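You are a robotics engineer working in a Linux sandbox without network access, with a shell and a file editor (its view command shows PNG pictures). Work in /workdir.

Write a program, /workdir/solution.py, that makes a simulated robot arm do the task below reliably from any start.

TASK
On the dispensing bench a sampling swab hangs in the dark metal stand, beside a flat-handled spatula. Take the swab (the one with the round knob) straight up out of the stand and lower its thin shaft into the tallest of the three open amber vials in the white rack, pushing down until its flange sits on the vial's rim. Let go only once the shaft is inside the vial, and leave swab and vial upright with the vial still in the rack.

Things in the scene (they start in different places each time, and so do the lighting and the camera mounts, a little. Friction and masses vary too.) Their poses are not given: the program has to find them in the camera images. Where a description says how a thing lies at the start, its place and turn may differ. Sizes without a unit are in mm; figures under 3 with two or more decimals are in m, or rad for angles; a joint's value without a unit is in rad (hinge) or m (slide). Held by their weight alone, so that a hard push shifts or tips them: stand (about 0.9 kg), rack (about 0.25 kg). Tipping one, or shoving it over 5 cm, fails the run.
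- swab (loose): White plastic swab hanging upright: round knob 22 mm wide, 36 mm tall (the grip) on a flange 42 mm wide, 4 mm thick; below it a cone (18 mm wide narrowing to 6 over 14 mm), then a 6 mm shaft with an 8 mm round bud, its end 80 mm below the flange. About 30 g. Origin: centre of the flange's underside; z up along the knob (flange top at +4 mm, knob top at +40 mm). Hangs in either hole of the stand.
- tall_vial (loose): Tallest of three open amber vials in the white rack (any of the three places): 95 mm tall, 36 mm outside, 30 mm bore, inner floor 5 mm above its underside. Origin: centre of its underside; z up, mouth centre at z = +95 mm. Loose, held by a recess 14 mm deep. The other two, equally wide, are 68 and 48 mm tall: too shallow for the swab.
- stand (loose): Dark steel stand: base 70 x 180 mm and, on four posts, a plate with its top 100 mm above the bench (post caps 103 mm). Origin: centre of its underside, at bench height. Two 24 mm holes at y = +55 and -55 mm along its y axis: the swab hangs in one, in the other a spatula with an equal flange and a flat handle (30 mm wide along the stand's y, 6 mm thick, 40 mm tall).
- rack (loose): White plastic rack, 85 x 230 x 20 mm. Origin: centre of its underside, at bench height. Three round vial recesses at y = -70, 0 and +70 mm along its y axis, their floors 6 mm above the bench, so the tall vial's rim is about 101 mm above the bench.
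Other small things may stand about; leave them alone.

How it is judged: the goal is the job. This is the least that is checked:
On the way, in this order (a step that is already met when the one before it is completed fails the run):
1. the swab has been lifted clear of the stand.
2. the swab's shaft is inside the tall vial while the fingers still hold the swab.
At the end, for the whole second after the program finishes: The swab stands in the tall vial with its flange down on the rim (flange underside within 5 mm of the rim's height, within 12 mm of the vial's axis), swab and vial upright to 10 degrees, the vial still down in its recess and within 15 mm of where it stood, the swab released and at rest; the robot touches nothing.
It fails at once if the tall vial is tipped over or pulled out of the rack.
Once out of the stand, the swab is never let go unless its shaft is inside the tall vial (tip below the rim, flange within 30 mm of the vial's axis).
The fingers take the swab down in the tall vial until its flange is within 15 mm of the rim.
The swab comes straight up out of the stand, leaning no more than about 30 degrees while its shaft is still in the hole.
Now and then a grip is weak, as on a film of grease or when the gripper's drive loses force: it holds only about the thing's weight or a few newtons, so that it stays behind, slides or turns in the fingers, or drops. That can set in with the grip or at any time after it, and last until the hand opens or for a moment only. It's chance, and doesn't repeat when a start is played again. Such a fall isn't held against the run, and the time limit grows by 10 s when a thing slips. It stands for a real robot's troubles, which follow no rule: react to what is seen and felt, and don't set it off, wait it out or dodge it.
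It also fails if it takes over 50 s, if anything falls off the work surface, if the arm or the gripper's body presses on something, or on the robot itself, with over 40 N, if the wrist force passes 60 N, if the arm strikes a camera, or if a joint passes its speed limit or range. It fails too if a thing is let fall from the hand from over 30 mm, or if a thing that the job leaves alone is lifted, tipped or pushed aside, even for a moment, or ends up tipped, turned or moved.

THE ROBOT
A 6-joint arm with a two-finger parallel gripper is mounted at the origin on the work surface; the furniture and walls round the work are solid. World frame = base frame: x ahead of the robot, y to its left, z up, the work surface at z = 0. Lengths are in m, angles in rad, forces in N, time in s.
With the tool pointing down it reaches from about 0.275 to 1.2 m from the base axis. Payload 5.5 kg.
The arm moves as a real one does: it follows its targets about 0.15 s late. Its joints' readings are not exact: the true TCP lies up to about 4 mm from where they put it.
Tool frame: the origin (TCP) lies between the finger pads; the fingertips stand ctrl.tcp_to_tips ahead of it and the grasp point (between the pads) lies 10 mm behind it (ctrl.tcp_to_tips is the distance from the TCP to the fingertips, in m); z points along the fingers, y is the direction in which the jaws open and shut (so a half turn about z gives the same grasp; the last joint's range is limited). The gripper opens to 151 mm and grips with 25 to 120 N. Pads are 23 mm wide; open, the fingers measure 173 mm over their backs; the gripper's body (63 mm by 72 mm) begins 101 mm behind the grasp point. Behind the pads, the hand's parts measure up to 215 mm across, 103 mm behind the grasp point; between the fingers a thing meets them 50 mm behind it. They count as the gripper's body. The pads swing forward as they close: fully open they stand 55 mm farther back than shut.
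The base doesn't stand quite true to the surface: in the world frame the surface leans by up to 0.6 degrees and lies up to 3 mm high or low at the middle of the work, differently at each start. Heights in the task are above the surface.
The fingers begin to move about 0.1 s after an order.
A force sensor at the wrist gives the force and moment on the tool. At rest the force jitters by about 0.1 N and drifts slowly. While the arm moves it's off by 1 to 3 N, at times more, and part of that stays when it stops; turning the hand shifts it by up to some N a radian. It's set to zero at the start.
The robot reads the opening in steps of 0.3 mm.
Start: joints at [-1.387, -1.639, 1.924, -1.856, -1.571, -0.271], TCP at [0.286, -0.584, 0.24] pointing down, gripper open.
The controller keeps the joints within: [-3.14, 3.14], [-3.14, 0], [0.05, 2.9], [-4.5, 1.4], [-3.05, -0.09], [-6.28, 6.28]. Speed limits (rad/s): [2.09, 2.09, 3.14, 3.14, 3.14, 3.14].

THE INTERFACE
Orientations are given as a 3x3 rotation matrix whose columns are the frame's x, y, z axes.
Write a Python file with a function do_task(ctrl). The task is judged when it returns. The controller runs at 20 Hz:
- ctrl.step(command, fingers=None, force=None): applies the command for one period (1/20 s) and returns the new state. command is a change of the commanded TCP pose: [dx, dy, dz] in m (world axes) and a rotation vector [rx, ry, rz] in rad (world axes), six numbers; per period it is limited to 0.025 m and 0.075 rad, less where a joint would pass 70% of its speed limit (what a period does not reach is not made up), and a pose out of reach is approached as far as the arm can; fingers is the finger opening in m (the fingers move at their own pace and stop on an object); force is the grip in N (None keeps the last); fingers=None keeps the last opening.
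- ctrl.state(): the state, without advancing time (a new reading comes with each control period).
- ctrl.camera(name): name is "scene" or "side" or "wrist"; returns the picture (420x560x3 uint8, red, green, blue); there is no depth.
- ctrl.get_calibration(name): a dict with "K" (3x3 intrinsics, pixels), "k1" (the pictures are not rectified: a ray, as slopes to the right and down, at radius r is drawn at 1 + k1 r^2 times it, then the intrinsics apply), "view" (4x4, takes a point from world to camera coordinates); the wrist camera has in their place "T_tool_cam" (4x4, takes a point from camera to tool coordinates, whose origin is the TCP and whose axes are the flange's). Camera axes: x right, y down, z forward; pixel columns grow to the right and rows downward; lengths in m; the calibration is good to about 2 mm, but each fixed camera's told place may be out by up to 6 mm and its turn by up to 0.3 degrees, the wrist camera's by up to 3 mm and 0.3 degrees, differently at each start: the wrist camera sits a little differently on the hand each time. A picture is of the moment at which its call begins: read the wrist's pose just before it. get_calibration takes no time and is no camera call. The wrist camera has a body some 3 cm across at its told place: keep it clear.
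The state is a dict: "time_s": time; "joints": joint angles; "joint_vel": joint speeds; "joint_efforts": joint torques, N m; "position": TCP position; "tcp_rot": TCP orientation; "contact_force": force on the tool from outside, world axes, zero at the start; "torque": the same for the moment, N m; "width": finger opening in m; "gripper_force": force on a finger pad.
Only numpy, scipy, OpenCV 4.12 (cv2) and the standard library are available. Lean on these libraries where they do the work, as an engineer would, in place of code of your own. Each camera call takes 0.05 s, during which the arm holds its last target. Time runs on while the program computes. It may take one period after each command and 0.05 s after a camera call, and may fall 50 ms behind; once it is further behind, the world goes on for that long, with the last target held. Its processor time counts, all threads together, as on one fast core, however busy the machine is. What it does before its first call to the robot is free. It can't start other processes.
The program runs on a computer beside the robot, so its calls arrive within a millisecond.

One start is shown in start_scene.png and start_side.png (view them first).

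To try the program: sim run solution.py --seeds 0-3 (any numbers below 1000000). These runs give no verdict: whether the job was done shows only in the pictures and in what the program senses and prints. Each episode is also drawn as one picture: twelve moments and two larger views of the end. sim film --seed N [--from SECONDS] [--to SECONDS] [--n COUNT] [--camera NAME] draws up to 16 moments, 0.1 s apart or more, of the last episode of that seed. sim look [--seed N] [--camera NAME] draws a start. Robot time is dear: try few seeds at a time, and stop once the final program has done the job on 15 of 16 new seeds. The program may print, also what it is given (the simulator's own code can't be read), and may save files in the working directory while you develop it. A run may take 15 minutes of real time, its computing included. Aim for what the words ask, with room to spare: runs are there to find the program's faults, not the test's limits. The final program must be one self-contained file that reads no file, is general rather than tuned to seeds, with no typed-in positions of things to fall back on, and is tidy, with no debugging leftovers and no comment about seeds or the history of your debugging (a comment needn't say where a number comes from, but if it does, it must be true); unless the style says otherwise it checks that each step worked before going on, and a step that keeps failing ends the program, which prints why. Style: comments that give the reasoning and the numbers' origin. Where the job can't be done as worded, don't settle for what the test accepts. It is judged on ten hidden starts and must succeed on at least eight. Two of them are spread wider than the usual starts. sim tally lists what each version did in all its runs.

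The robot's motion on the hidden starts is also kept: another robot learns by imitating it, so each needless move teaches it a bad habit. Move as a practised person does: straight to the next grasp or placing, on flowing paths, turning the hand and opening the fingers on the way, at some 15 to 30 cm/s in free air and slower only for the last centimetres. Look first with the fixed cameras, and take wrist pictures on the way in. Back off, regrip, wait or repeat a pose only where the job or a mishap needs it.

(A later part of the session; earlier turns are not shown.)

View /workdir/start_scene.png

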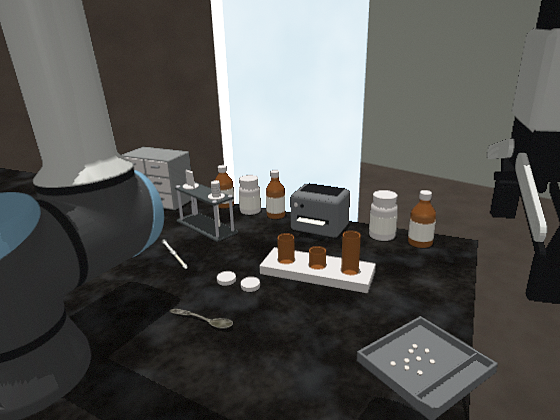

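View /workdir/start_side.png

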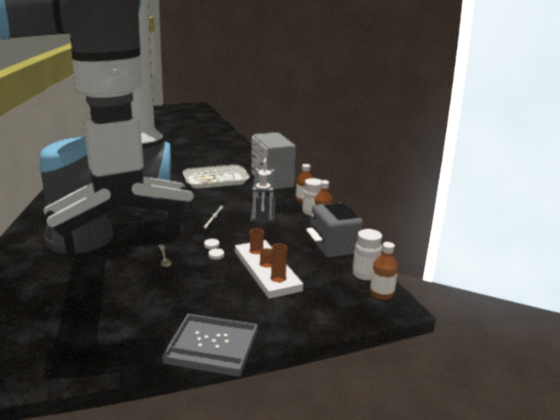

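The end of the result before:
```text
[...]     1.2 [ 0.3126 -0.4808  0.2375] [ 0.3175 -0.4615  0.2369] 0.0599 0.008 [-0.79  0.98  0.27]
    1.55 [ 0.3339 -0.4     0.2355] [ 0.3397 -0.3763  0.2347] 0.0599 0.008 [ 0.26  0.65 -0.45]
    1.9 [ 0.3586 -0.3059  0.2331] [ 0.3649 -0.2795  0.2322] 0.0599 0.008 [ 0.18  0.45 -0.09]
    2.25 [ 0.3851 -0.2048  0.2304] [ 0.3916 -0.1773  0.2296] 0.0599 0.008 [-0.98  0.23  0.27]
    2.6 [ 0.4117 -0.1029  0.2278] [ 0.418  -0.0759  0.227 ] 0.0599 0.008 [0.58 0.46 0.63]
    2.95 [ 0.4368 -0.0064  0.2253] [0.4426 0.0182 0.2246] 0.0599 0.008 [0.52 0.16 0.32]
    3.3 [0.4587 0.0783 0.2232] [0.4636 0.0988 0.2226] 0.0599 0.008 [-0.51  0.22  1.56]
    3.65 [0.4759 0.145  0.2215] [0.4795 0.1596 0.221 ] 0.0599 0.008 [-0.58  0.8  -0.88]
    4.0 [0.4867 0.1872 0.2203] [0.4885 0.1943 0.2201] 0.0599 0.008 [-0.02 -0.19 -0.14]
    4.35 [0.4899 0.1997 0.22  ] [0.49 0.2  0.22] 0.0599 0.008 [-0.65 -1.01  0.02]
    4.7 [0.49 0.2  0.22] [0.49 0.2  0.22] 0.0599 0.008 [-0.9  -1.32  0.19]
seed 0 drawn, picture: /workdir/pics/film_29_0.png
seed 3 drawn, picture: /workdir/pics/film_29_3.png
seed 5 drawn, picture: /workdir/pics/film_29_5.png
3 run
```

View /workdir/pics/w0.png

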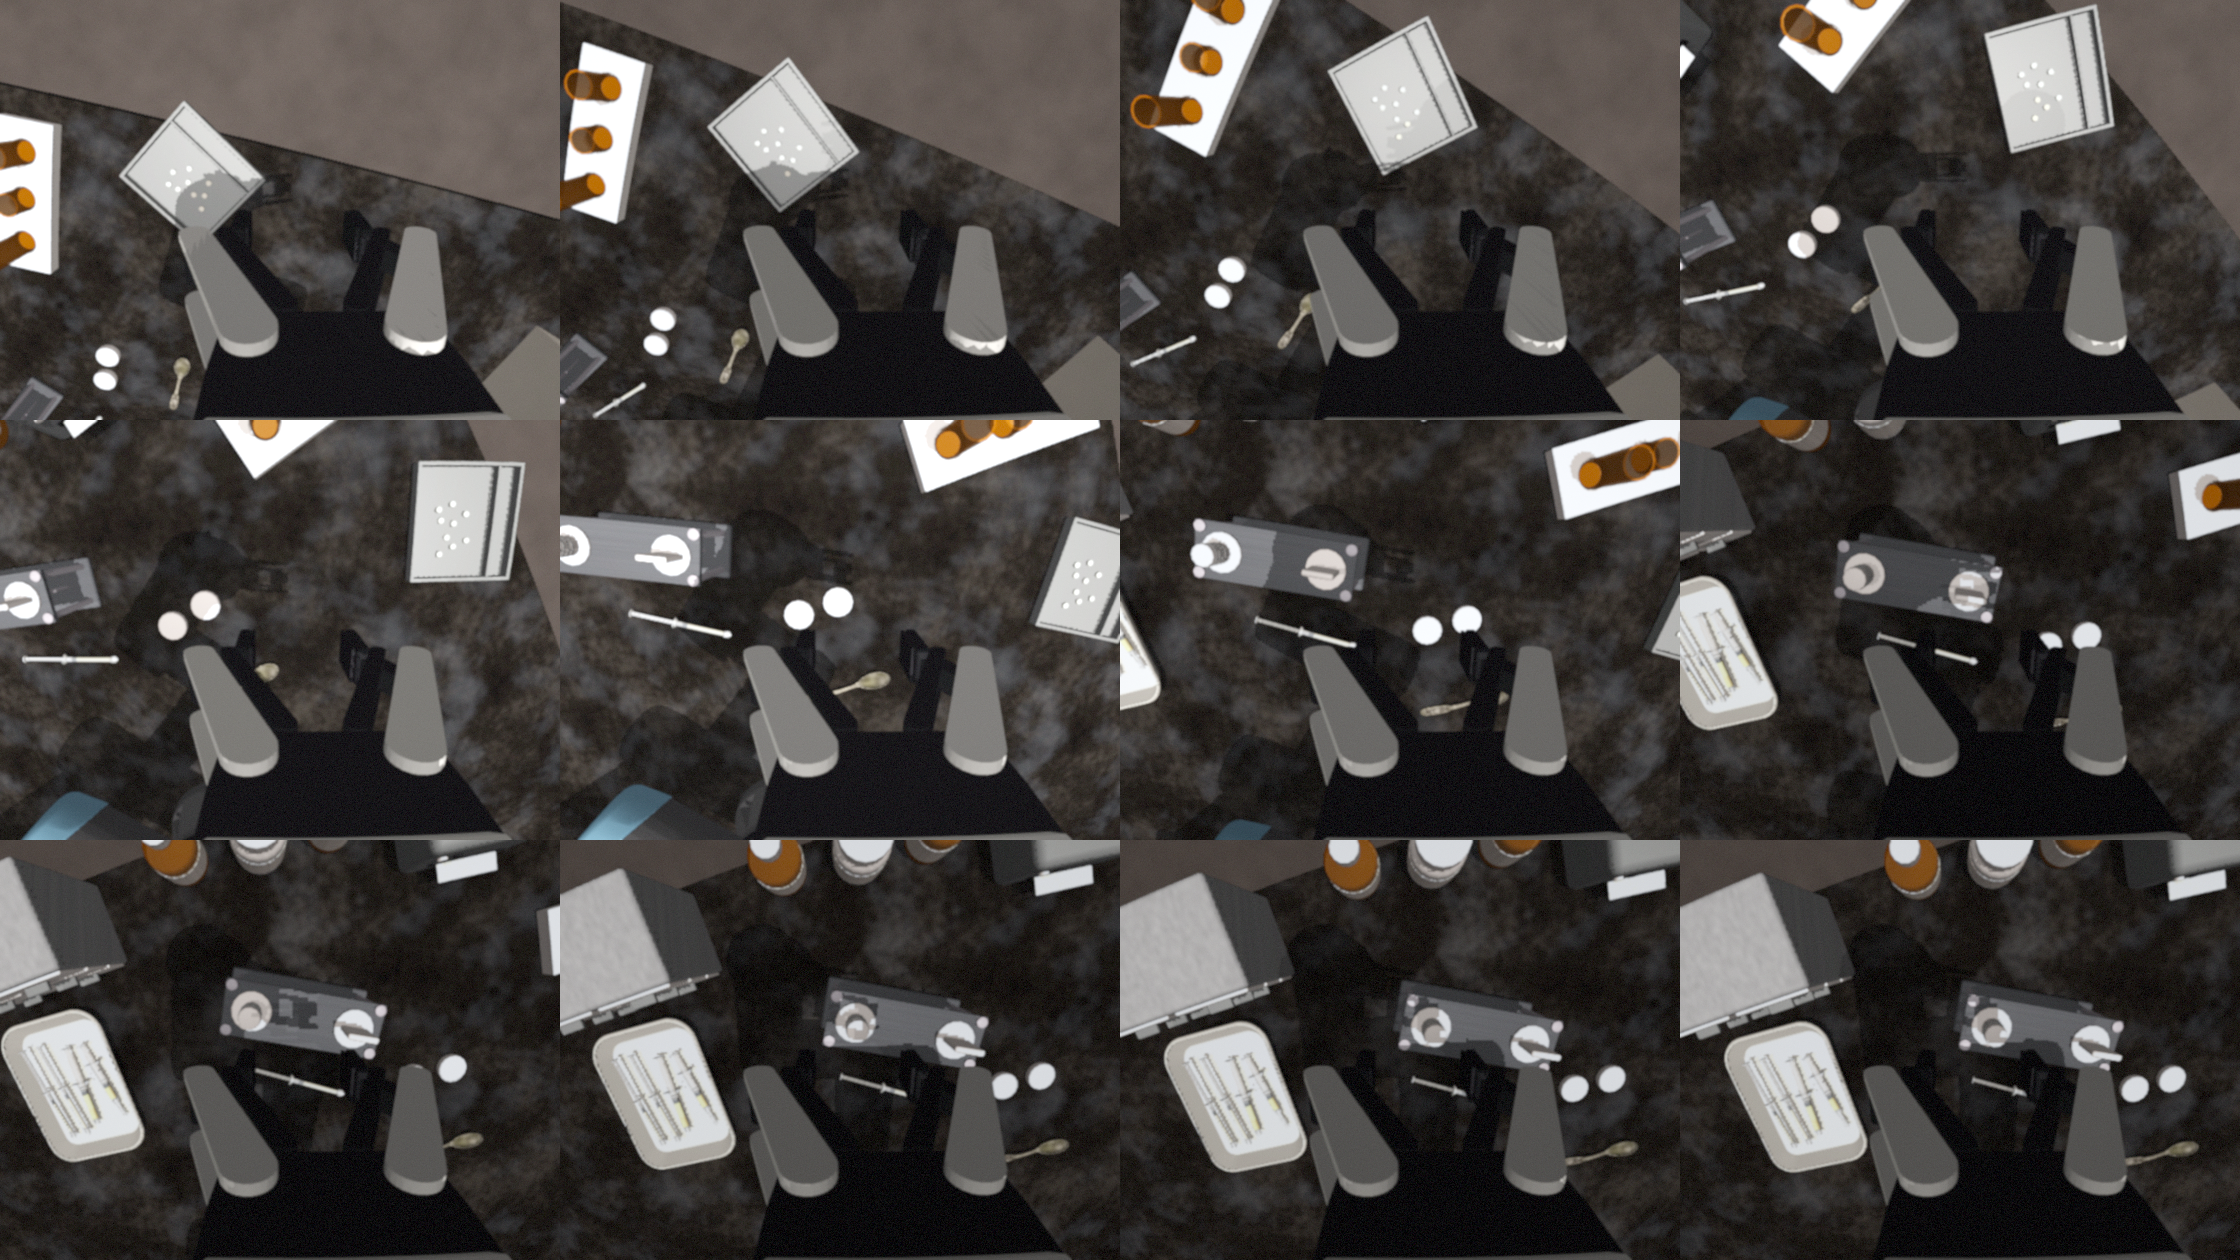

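```bash
cd /workdir; cat > m3.py <<'E'
import pickle,cv2,numpy as np,glob
rows=[]
for n,f in enumerate(sorted(glob.glob('f/*.pkl'))):
    D=pickle.load(open(f,'rb')); 
    a=D['shots'][7][1][50:230,0:300,::-1]; b=D['shots'][-1][1][70:250,190:490,::-1]
    rows.append(np.hstack([cv2.resize(x,None,fx=3,fy=3,interpolation=cv2.INTER_CUBIC) for x in (a,b)]))
cv2.imwrite('pics/a.png',np.vstack(rows))
rows=[]
for i in (0,7,11,14):
    D=pickle.load(open(f'd/s{i}.pkl','rb'))
    rows.append(np.vstack([cv2.resize(x,None,fx=4,fy=4,interpolation=cv2.INTER_CUBIC) for x in (D['scene'][140:270,165:290,::-1],D['side'][135:265,205:330,::-1])]))
cv2.imwrite('pics/b.png',np.hstack(rows))
E
python3 m3.py
```

View /workdir/pics/a.png

View /workdir/pics/b.png

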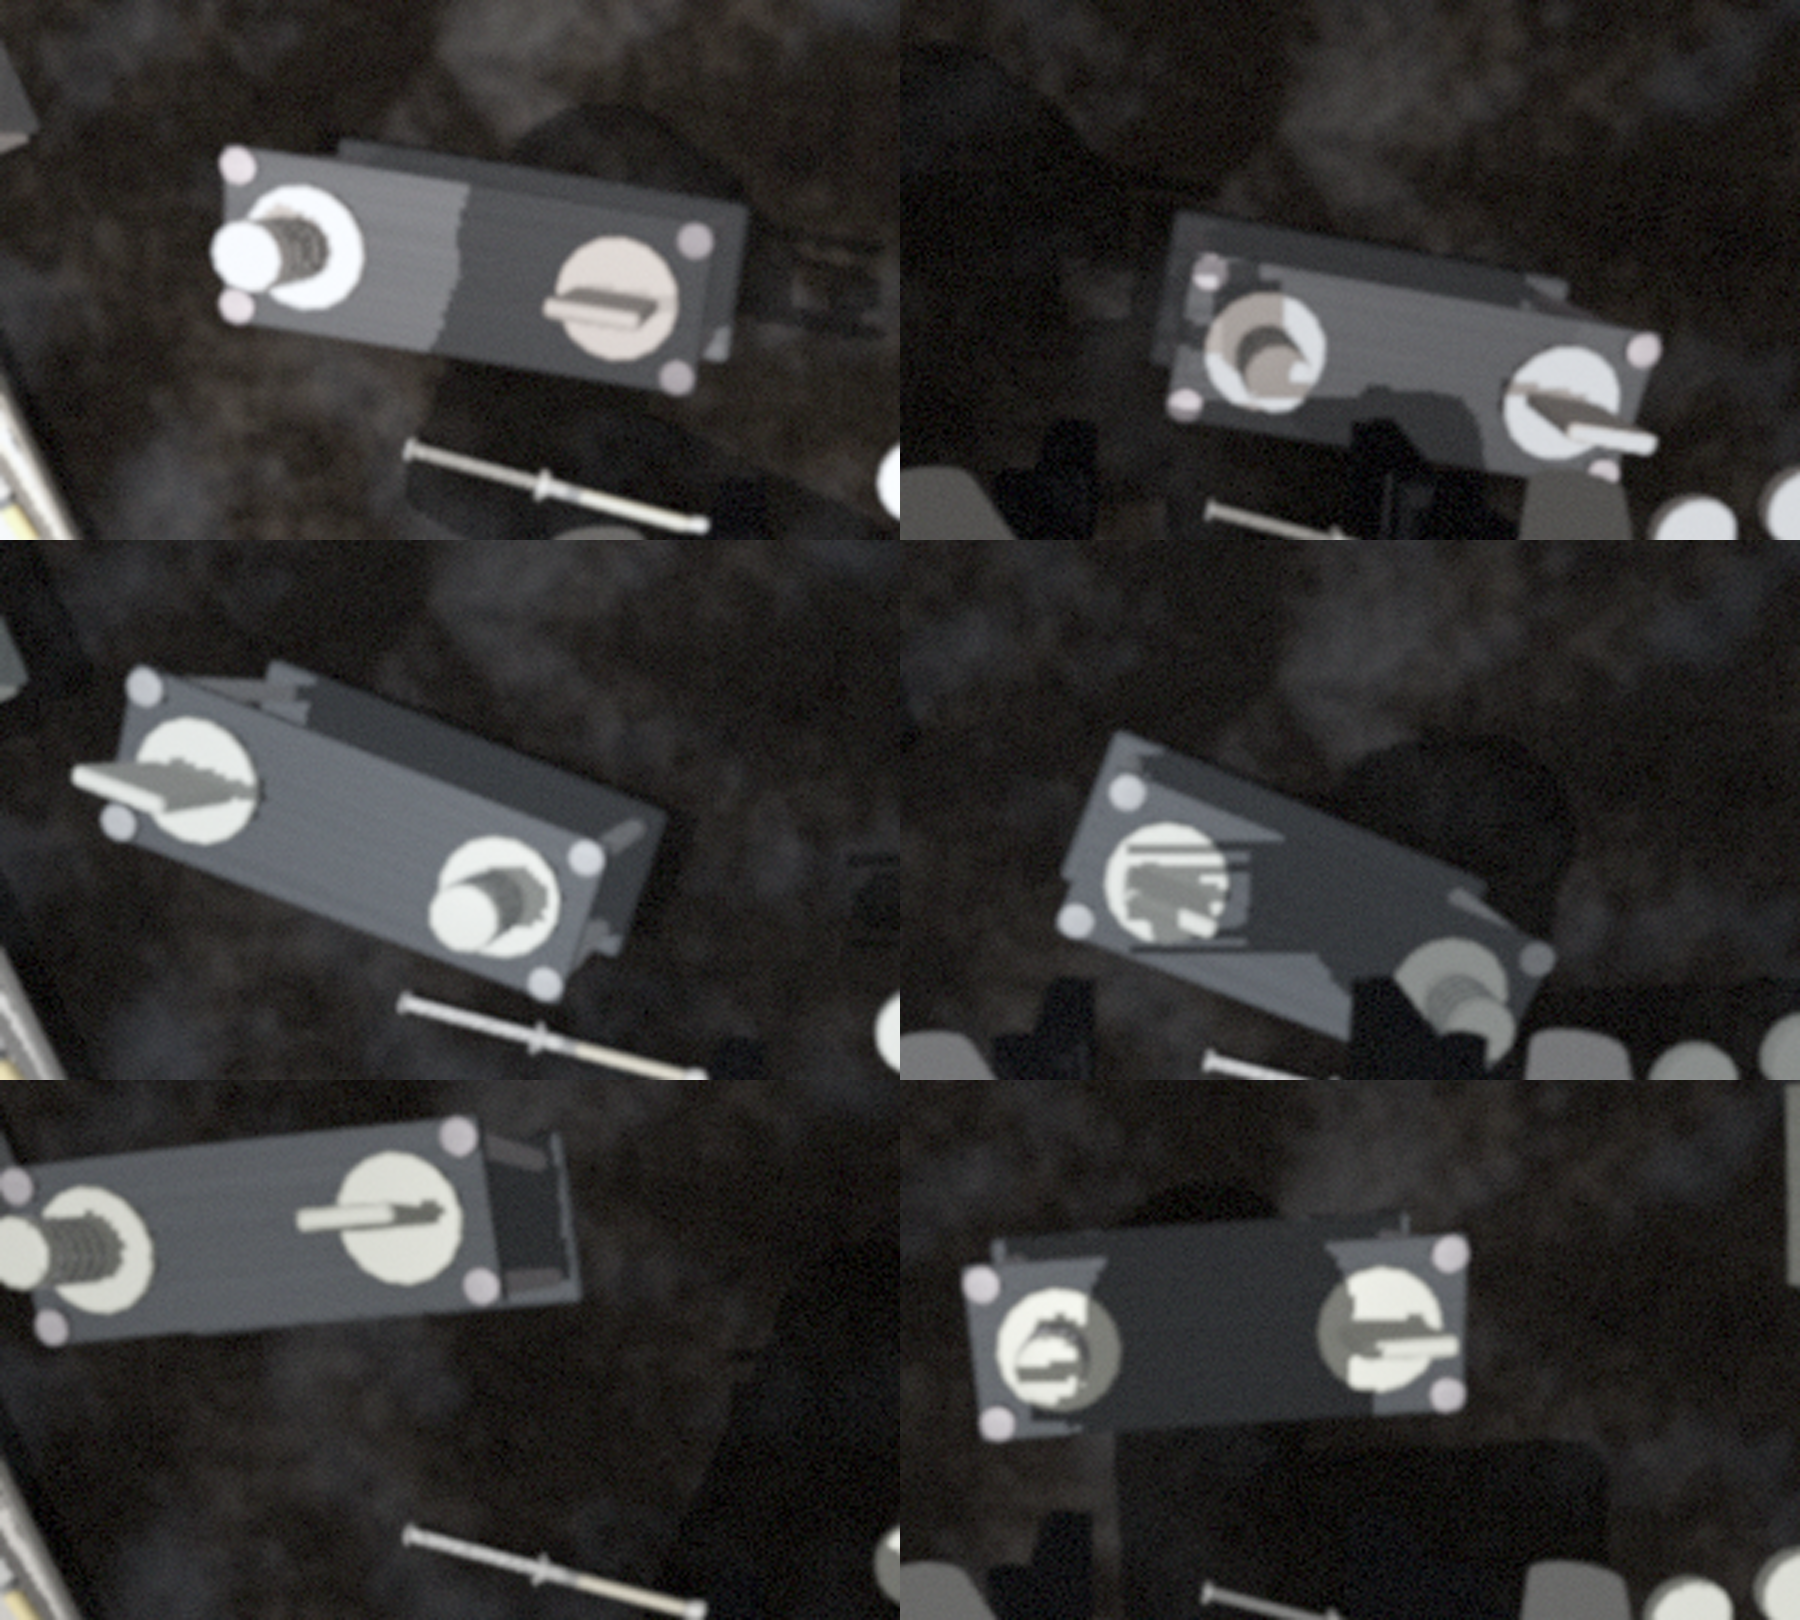

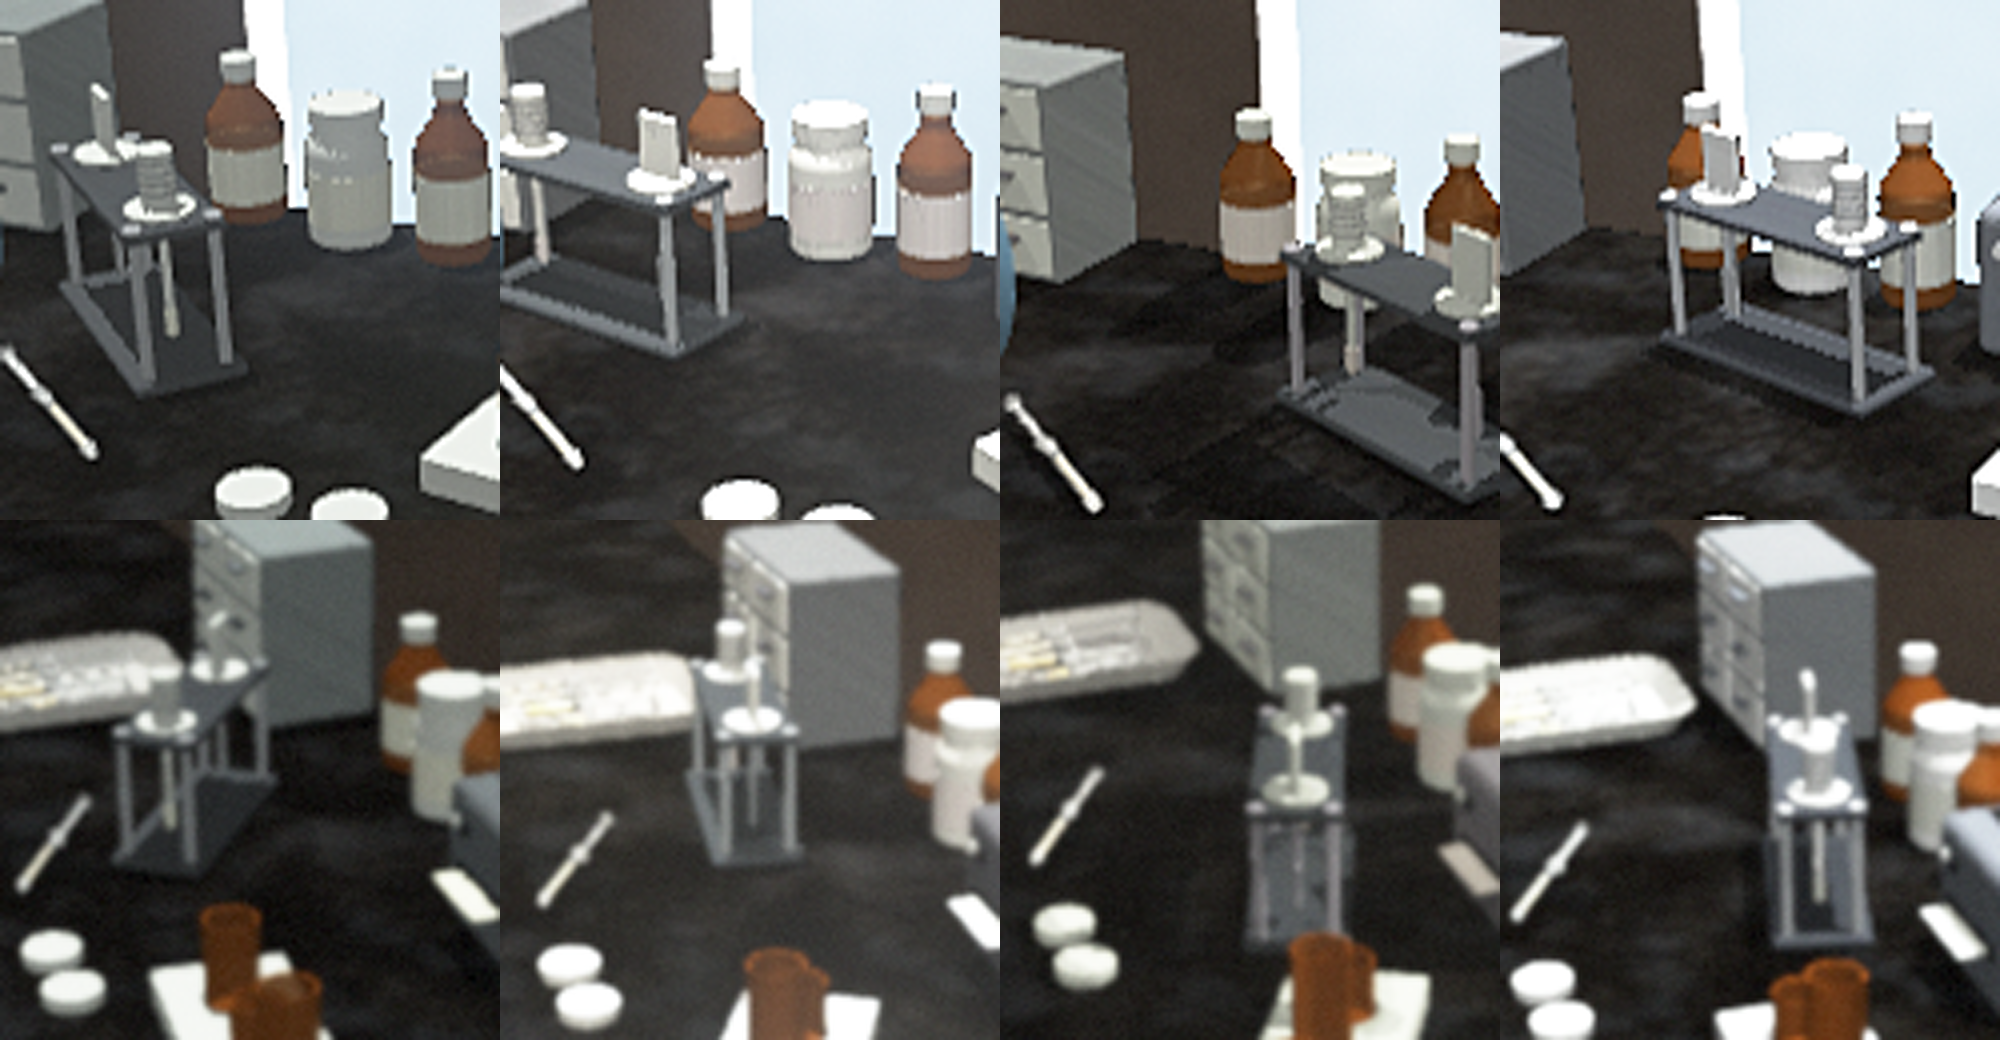

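```bash
cd /workdir; cat > per.py <<'E'
import itertools
import cv2
import numpy as np
from scipy.spatial.transform import Rotation

UP = np.array([0.0, 0.0, 1.0])
FLANGE_R, FLANGE_T = 0.021, 0.004
KNOB_R, KNOB_TOP = 0.011, 0.040
PLATE_Z, HOLE_Y = 0.100, 0.055
POSTS = [(x, y) for x in (-0.024, 0.024) for y in (-0.079, 0.079)]
RACK_TOP, RECESS_Y = 0.020, (-0.070, 0.0, 0.070)
RIMS = (0.054, 0.074, 0.101)

def unit(v):
    return v / (np.linalg.norm(v, axis=-1, keepdims=True) + 1e-12)

def frame(rot, pos):
    T = np.eye(4)
    T[:3, :3], T[:3, 3] = rot, pos
    return T

def apply(T, points):
    return points @ T[:3, :3].T + T[:3, 3]

def yawed(a):
    return Rotation.from_rotvec(a * UP).as_matrix()

class View:
    def __init__(self, image, cal, tool):
        self.K, self.k1, self.tool = np.asarray(cal["K"]), cal["k1"], tool
        self.fixed = "view" in cal
        self.to_cam = np.asarray(cal["view"]) if self.fixed else np.linalg.inv(tool @ cal["T_tool_cam"])
        self.centre = np.linalg.inv(self.to_cam)[:3, 3]
        self.rgb = image
        self.light = cv2.log(cv2.cvtColor(image, cv2.COLOR_RGB2GRAY).astype(np.float32) + 25)

    @property
    def amber(self):
        red, _, blue = cv2.split(cv2.GaussianBlur(self.rgb.astype(np.float32), (3, 3), 0.6))
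        return (red - blue) / (red + blue + 30)

    def project(self, points):
        cam = apply(self.to_cam, points)
        slope = cam[..., :2] / np.maximum(cam[..., 2:], 1e-3)
        r2 = np.minimum(slope[..., :1] ** 2 + slope[..., 1:] ** 2, 1.5)
        return slope * (1 + self.k1 * r2) * self.K[[0, 1], [0, 1]] + self.K[:2, 2]

def sample(channel, pixels):
    return cv2.remap(channel, pixels.astype(np.float32), None, cv2.INTER_LINEAR, borderMode=cv2.BORDER_REPLICATE)

class Grid:
    def __init__(self, low, high, cell):
        self.cell = cell
        self.xs, self.ys = (np.arange(a, b, cell) for a, b in zip(low, high))
    def seen(self, view, channel, z):
        coarse = np.meshgrid(self.xs, self.ys, [z], indexing="ij")
        return sample(channel, view.project(np.concatenate(coarse, -1)))
    def shifted(self, layer, offset):
        di, dj = np.round(np.asarray(offset[:2]) / self.cell)
        return cv2.warpAffine(layer, np.array([[1, 0, -dj], [0, 1, -di]]), layer.shape[::-1], flags=cv2.INTER_NEAREST)
    def point(self, index):
        i, j = np.unravel_index(index, (len(self.xs), len(self.ys)))
        return np.array([self.xs[i], self.ys[j], 0.0])
E
cat > t1.py <<'E'
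from per import *
import pickle,glob
out=[]
for f in sorted(glob.glob('f/*.pkl')):
    D=pickle.load(open(f,'rb')); s,im=D['shots'][8]; v=View(im,D['cal_wrist'],frame(s['tcp_rot'],s['position']))
    g=Grid((.40,.0),(.62,.35),.0005); out.append(g.seen(v,im[...,::-1].copy(),.103))
cv2.imwrite('pics/a.png',np.vstack(out))
for f in range(4):
    D=pickle.load(open(f'd/s{f}.pkl','rb'))
E
python3 t1.py
```

View /workdir/pics/a.png

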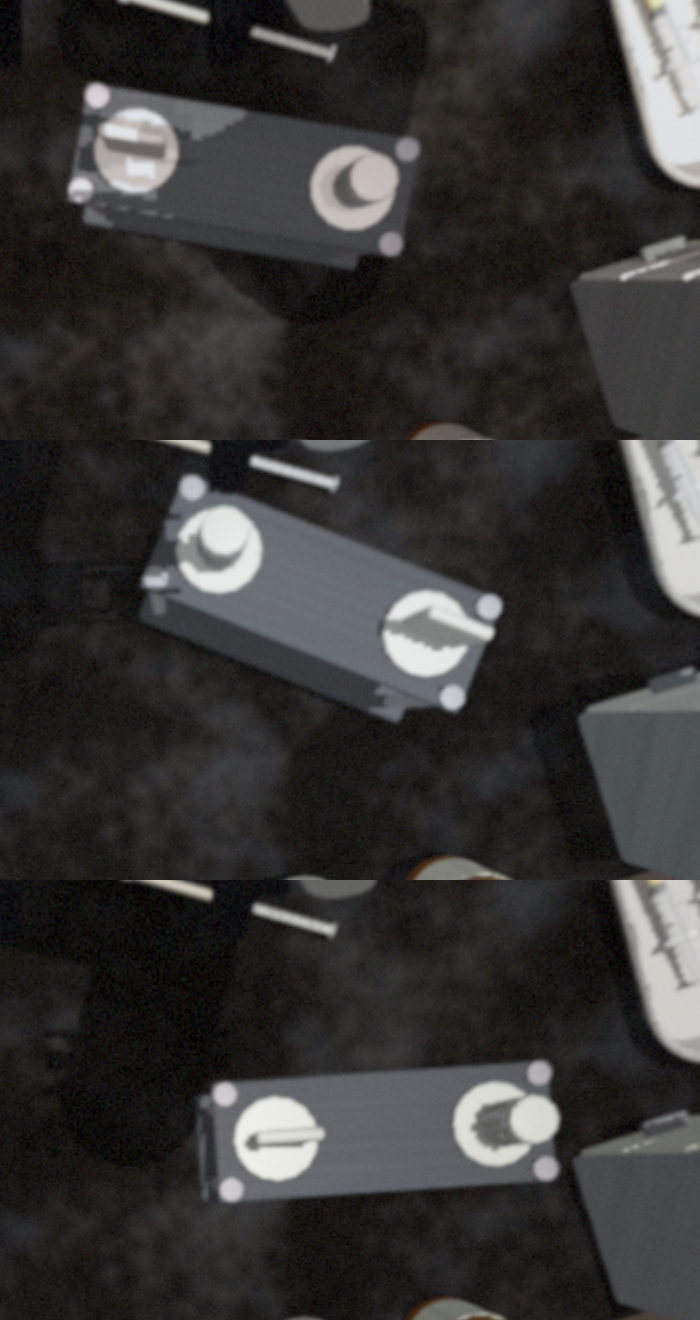

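```bash
cd /workdir; sed -i 's/0.079/0.078/g' per.py; cat >> per.py <<'E'

def ring(count):
    a = np.arange(count) * 2 * np.pi / count
    return np.stack([np.cos(a), np.sin(a), 0 * a], -1)

def step_up(difference):
    return np.tanh(difference / 0.25)

def disc_map(grid, layer, inner, outer, count):
    return sum(step_up(grid.shifted(layer, inner * d) - grid.shifted(layer, outer * d)) for d in ring(count)) / count

YAWS = np.radians(np.arange(-90, 90, 4))

def stand_scores(grid, view, yaws):
    top = grid.seen(view, view.light, PLATE_Z + FLANGE_T)
    if view.fixed:
        flange = disc_map(grid, top, 0.016, 0.028, 12)
        ridge = np.minimum(view.light - np.roll(view.light, 3, 1), view.light - np.roll(view.light, -3, 1))
        ridge = step_up(np.maximum(ridge, 0))
        post = sum(grid.seen(view, ridge, z) for z in (0.015, 0.03, 0.045, 0.06, 0.075)) / 5
    else:
        flange = disc_map(grid, top, 0.018, 0.025, 16)
        post = disc_map(grid, top, 0.002, 0.009, 8)
    scores = []
    for yaw in yaws:
        R = yawed(yaw)[:2, :2]
        scores.append(sum(grid.shifted(flange, R @ (0, y)) for y in (-HOLE_Y, HOLE_Y)) / 4
                      + sum(grid.shifted(post, R @ p) for p in POSTS) / 8)
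    return scores

def find_stand(views, grid, yaws=YAWS):
    slack = np.ones((3, 3), np.uint8)
    total = 0
    for view in views:
        scores = stand_scores(grid, view, yaws)
        total = total + np.array([cv2.dilate(s, slack) if view.fixed else s for s in scores])
    k, cell = divmod(int(total.argmax()), total[0].size)
    global TOT; TOT=total/len(views)
    return grid.point(cell), yaws[k], total.max() / len(views)

def find_rack(views, grid):
    levels = (0.030, 0.045, 0.067, 0.091, 0.118)
    vial, white = [0, 0, 0], 0
    for view in views:
        amber = np.clip((view.amber - 0.25) / 0.08, -1, 1)
        amber = cv2.blur(amber, (7, 1))
        layers = [grid.seen(view, amber, z) for z in levels]
        for k, rim in enumerate(RIMS):
            vial[k] = vial[k] + sum(layer * (1 if z < rim else -0.5) for z, layer in zip(levels, layers))
        white = white + np.clip((grid.seen(view, view.light, RACK_TOP) - 4.9) / 0.2, -1, 1)
    best = (-np.inf,)
    for yaw in YAWS:
        R = yawed(yaw)[:2, :2]
        body = sum(sign * grid.shifted(white, R @ (x * sx, y * sy))
                   for sign, x, y in ((1, 0.034, 0.105), (1, 0.034, 0.035), (-1, 0.060, 0.105), (-1, 0.034, 0.130))
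                   for sx in (-1, 1) for sy in (-1, 1))
        slots = [[grid.shifted(v, R @ (0, y)) for v in vial] for y in RECESS_Y]
        for order in itertools.permutations(range(3)):
            score = body / 2 + sum(slot[k] for slot, k in zip(slots, order))
            if score.max() > best[0]:
                best = (score.max(), grid.point(score.argmax()), yaw, order)
    return best
E
cat > t2.py <<'E'
from per import *
import per,pickle,glob,time
cv2.setNumThreads(1)
g=Grid((.25,-.6),(.9,.6),.004); ims=[]
for f in [f'd/s{i}.pkl' for i in range(16)]+sorted(glob.glob('f/*.pkl')):
    D=pickle.load(open(f,'rb')); vs=[View(D[c],D['cal_'+c],None) for c in('scene','side')]
    t=time.time(); p,yaw,sc=find_stand(vs,g); t1=time.time(); r=find_rack(vs,g); t2=time.time()
    m=per.TOT.max(0); X,Y=np.meshgrid(g.xs,g.ys,indexing='ij'); sec=m[np.hypot(X-p[0],Y-p[1])>.13].max()
    print(f,p.round(3),round(np.degrees(yaw)),round(sc,2),round(sec,2),'|',round(r[0],1),r[1].round(3),round(np.degrees(r[2])),r[3],round(t1-t,2),round(t2-t1,2))
    v=vs[0]; im=cv2.resize(D['scene'][...,::-1],None,fx=1.5,fy=1.5)
    P=[p+yawed(yaw)@[0,y,.104] for y in(-.055,.055)]+[r[1]+yawed(r[2])@[0,y,RIMS[k]] for y,k in zip(RECESS_Y,r[3])]
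    for q in v.project(np.array(P)): cv2.circle(im,tuple(np.int32(q*1.5+.5)),2,(0,255,0),-1)
    ims.append(im[195:495,180:660])
    if 'shots' in D:
        for s,im in D['shots'][4:]:
            w=View(im,D['cal_wrist'],frame(s['tcp_rot'],s['position'])); t=time.time()
            a,b,c=find_stand([w],Grid(p[:2]-.2,p[:2]+.2,.002)); print('   ',a.round(3),round(np.degrees(b)),round(c,2),round(time.time()-t,3))
cv2.imwrite('pics/a.png',np.vstack([np.hstack(ims[i*4:i*4+4]) for i in range(4)]))
E
python3 t2.py
```

View /workdir/pics/a.png

```text
d/s0.pkl [0.482 0.164 0.   ] -22 0.64 0.34 | 27.8 [ 0.502 -0.208  0.   ] 14 (2, 0, 1) 0.42 0.45
d/s1.pkl [0.53 0.22 0.  ] -18 0.65 0.4 | 29.8 [ 0.61  -0.244  0.   ] 22 (1, 0, 2) 0.32 0.44
d/s2.pkl [0.458 0.24  0.   ] 14 0.55 0.36 | 35.6 [ 0.626 -0.336  0.   ] 14 (1, 0, 2) 0.31 0.45
d/s3.pkl [0.458 0.112 0.   ] -22 0.7 0.38 | 32.5 [ 0.554 -0.272  0.   ] -14 (2, 1, 0) 0.29 0.46
d/s4.pkl [0.498 0.196 0.   ] -14 0.63 0.39 | 32.9 [ 0.578 -0.22   0.   ] -2 (2, 1, 0) 0.29 0.45
d/s5.pkl [0.534 0.136 0.   ] -22 0.66 0.4 | 35.1 [ 0.486 -0.18   0.   ] -22 (0, 1, 2) 0.24 0.43
d/s6.pkl [0.506 0.228 0.   ] -18 0.64 0.39 | 32.0 [ 0.51 -0.08  0.  ] 22 (0, 1, 2) 0.3 0.48
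d/s7.pkl [0.486 0.196 0.   ] 10 0.63 0.36 | 10.5 [ 0.498 -0.232  0.   ] -14 (0, 2, 1) 0.31 0.46
d/s8.pkl [0.498 0.1   0.   ] -18 0.61 0.37 | 33.4 [ 0.55 -0.18  0.  ] 14 (0, 1, 2) 0.33 0.5
d/s9.pkl [0.498 0.124 0.   ] -18 0.69 0.5 | 33.5 [ 0.59  -0.208  0.   ] 14 (2, 1, 0) 0.31 0.46
d/s10.pkl [0.454 0.096 0.   ] -6 0.66 0.39 | 35.4 [ 0.53  -0.312  0.   ] 18 (0, 1, 2) 0.31 0.41
d/s11.pkl [ 0.534 -0.012  0.   ] -6 0.55 0.42 | 32.0 [ 0.526 -0.268  0.   ] -18 (1, 2, 0) 0.31 0.46
d/s12.pkl [0.502 0.232 0.   ] -18 0.74 0.37 | 28.8 [ 0.558 -0.192  0.   ] -14 (1, 0, 2) 0.27 0.51
d/s13.pkl [0.546 0.18  0.   ] -6 0.59 0.35 | 34.9 [ 0.594 -0.196  0.   ] 22 (2, 1, 0) 0.27 0.47
d/s14.pkl [0.554 0.076 0.   ] 2 0.62 0.38 | 34.3 [ 0.554 -0.228  0.   ] 18 (1, 2, 0) 0.32 0.48
d/s15.pkl [0.502 0.196 0.   ] 2 0.67 0.39 | 31.4 [ 0.534 -0.192  0.   ] -22 (0, 2, 1) 0.24 0.44
f/s395479.pkl [0.478 0.124 0.   ] -10 0.7 0.39 | 37.0 [ 0.602 -0.316  0.   ] 18 (1, 0, 2) 0.3 0.42
    [0.342 0.008 0.   ] -30 0.38 0.108
    [0.422 0.07  0.   ] 82 0.5 0.124
    [0.484 0.118 0.   ] -10 0.63 0.108
    [0.484 0.122 0.   ] -10 0.9 0.094
    [0.484 0.122 0.   ] -10 0.98 0.085
    [0.484 0.122 0.   ] -10 0.95 0.075
    [0.486 0.124 0.   ] -10 0.93 0.093
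    [0.486 0.122 0.   ] -10 0.9 0.101
    [0.486 0.122 0.   ] -10 0.89 0.1
f/s397528.pkl [0.482 0.164 0.   ] -22 0.64 0.34 | 27.8 [ 0.502 -0.208  0.   ] 14 (2, 0, 1) 0.29 0.41
    [0.516 0.066 0.   ] -58 0.42 0.089
    [0.474 0.148 0.   ] -38 0.51 0.089
    [0.476 0.162 0.   ] -22 0.55 0.079
    [0.476 0.162 0.   ] -22 0.92 0.078
    [0.476 0.16  0.   ] -22 0.94 0.081
    [0.476 0.16  0.   ] -22 0.91 0.079
    [0.476 0.16  0.   ] -22 0.76 0.084
    [0.476 0.16  0.   ] -22 0.78 0.08
    [0.476 0.16  0.   ] -22 0.72 0.081
f/s398471.pkl [0.522 0.18  0.   ] 6 0.6 0.41 | 34.0 [ 0.602 -0.18   0.   ] 14 (2, 0, 1) 0.26 0.38
    [0.468 0.012 0.   ] -74 0.33 0.084
    [0.44 0.06 0.  ] -62 0.4 0.082
    [0.476 0.126 0.   ] -78 0.53 0.079
    [0.526 0.192 0.   ] 6 0.84 0.086
    [0.526 0.192 0.   ] 6 0.92 0.08
    [0.526 0.192 0.   ] 6 0.92 0.08
    [0.526 0.192 0.   ] 6 0.93 0.077
    [0.526 0.194 0.   ] 6 0.93 0.078
    [0.526 0.194 0.   ] 6 0.93 0.083
```

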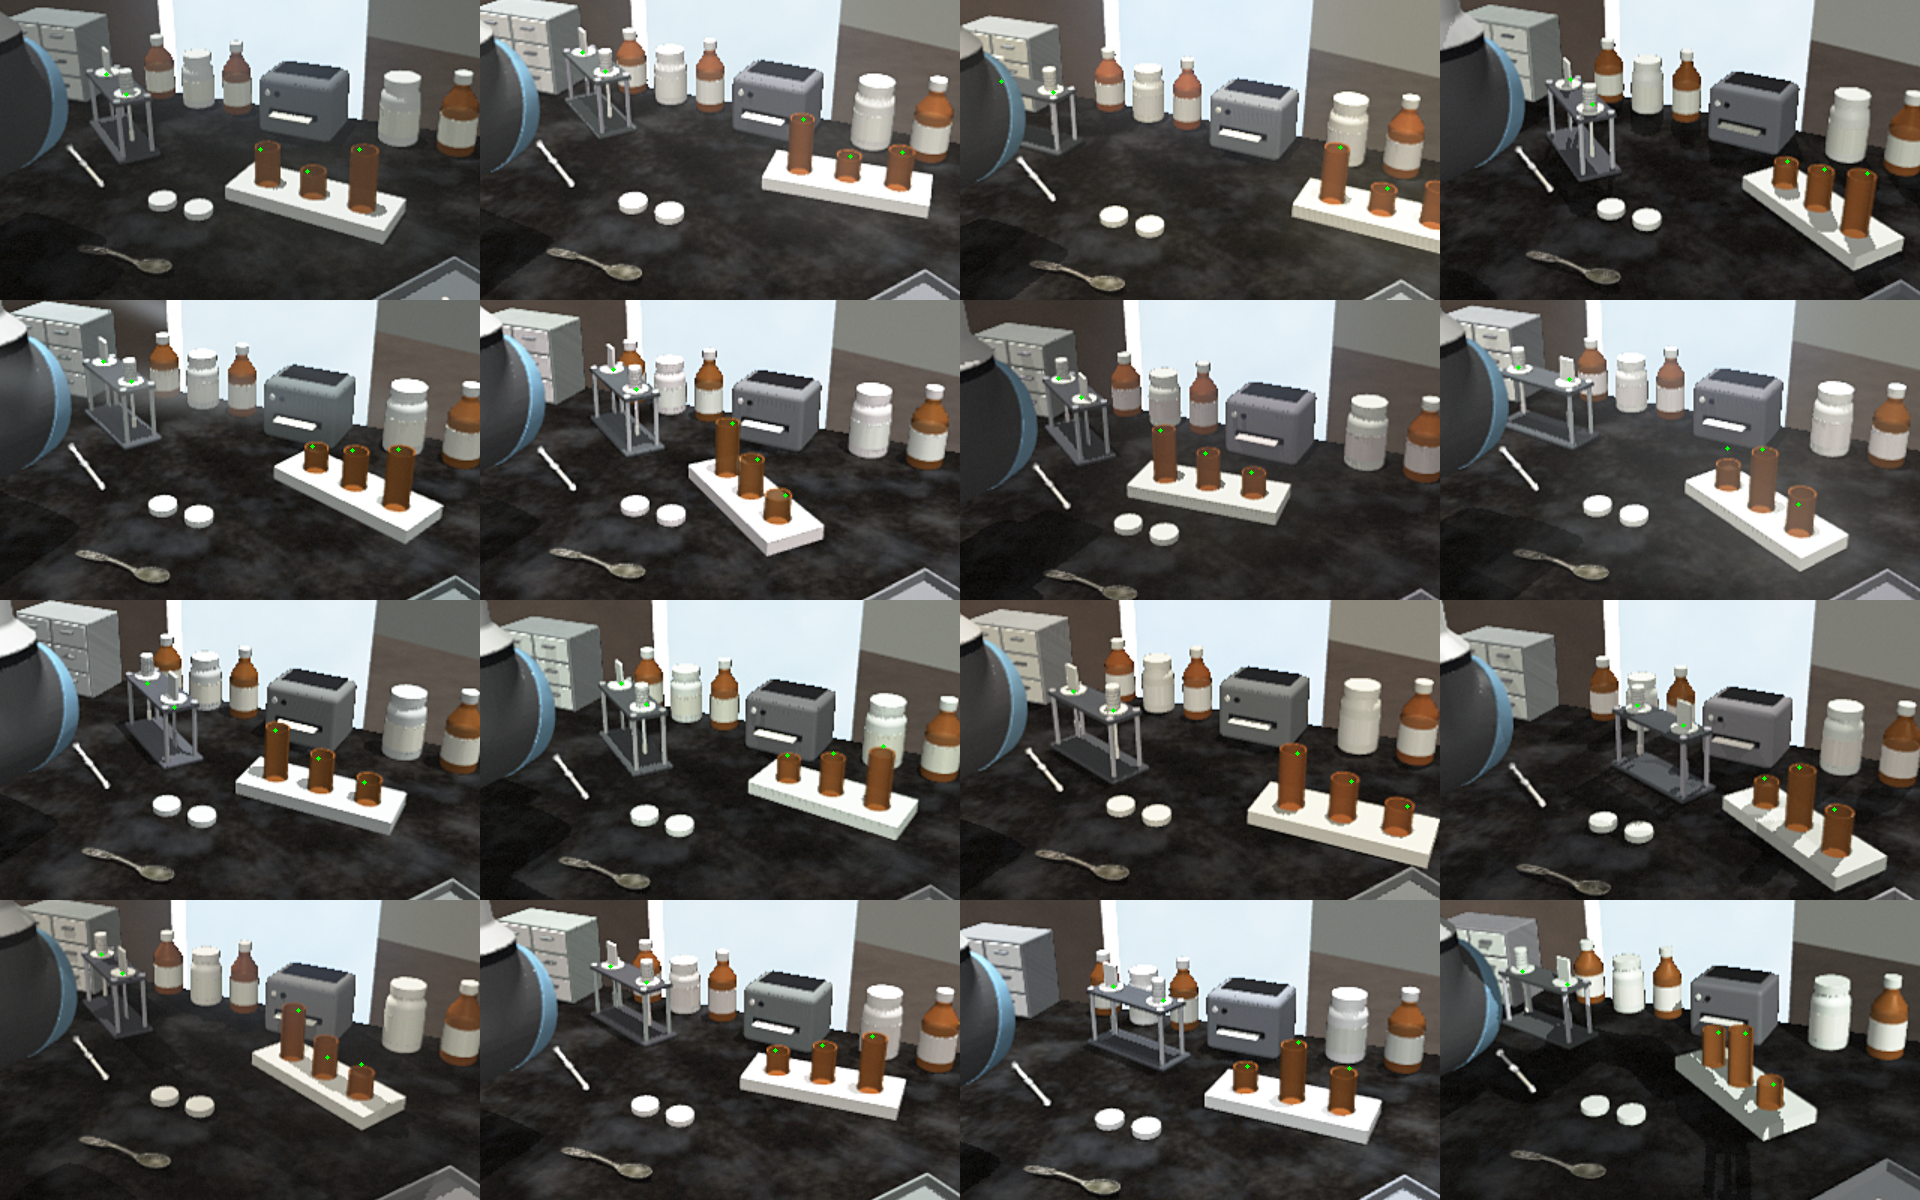

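```bash
cd /workdir; cat > t3.py <<'E'
from per import *
import pickle
rows=[]
for i in (7,12,15,2,0):
    D=pickle.load(open(f'd/s{i}.pkl','rb')); r=[]
    for c,sl in (('scene',np.s_[170:330,220:460]),('side',np.s_[170:330,190:430])):
        im=cv2.GaussianBlur(D[c].astype('f'),(3,3),.6)[sl]; R,G,B=cv2.split(im)
        for ch in ((R-B)/(R+B+30)*400,(R-B)*2.5,(R-G)*4):
            r.append(cv2.applyColorMap(np.clip(ch,0,255).astype('u1'),cv2.COLORMAP_JET))
    rows.append(np.hstack(r))
cv2.imwrite('pics/a.png',np.vstack(rows))
E
python3 t3.py
```

View /workdir/pics/a.png

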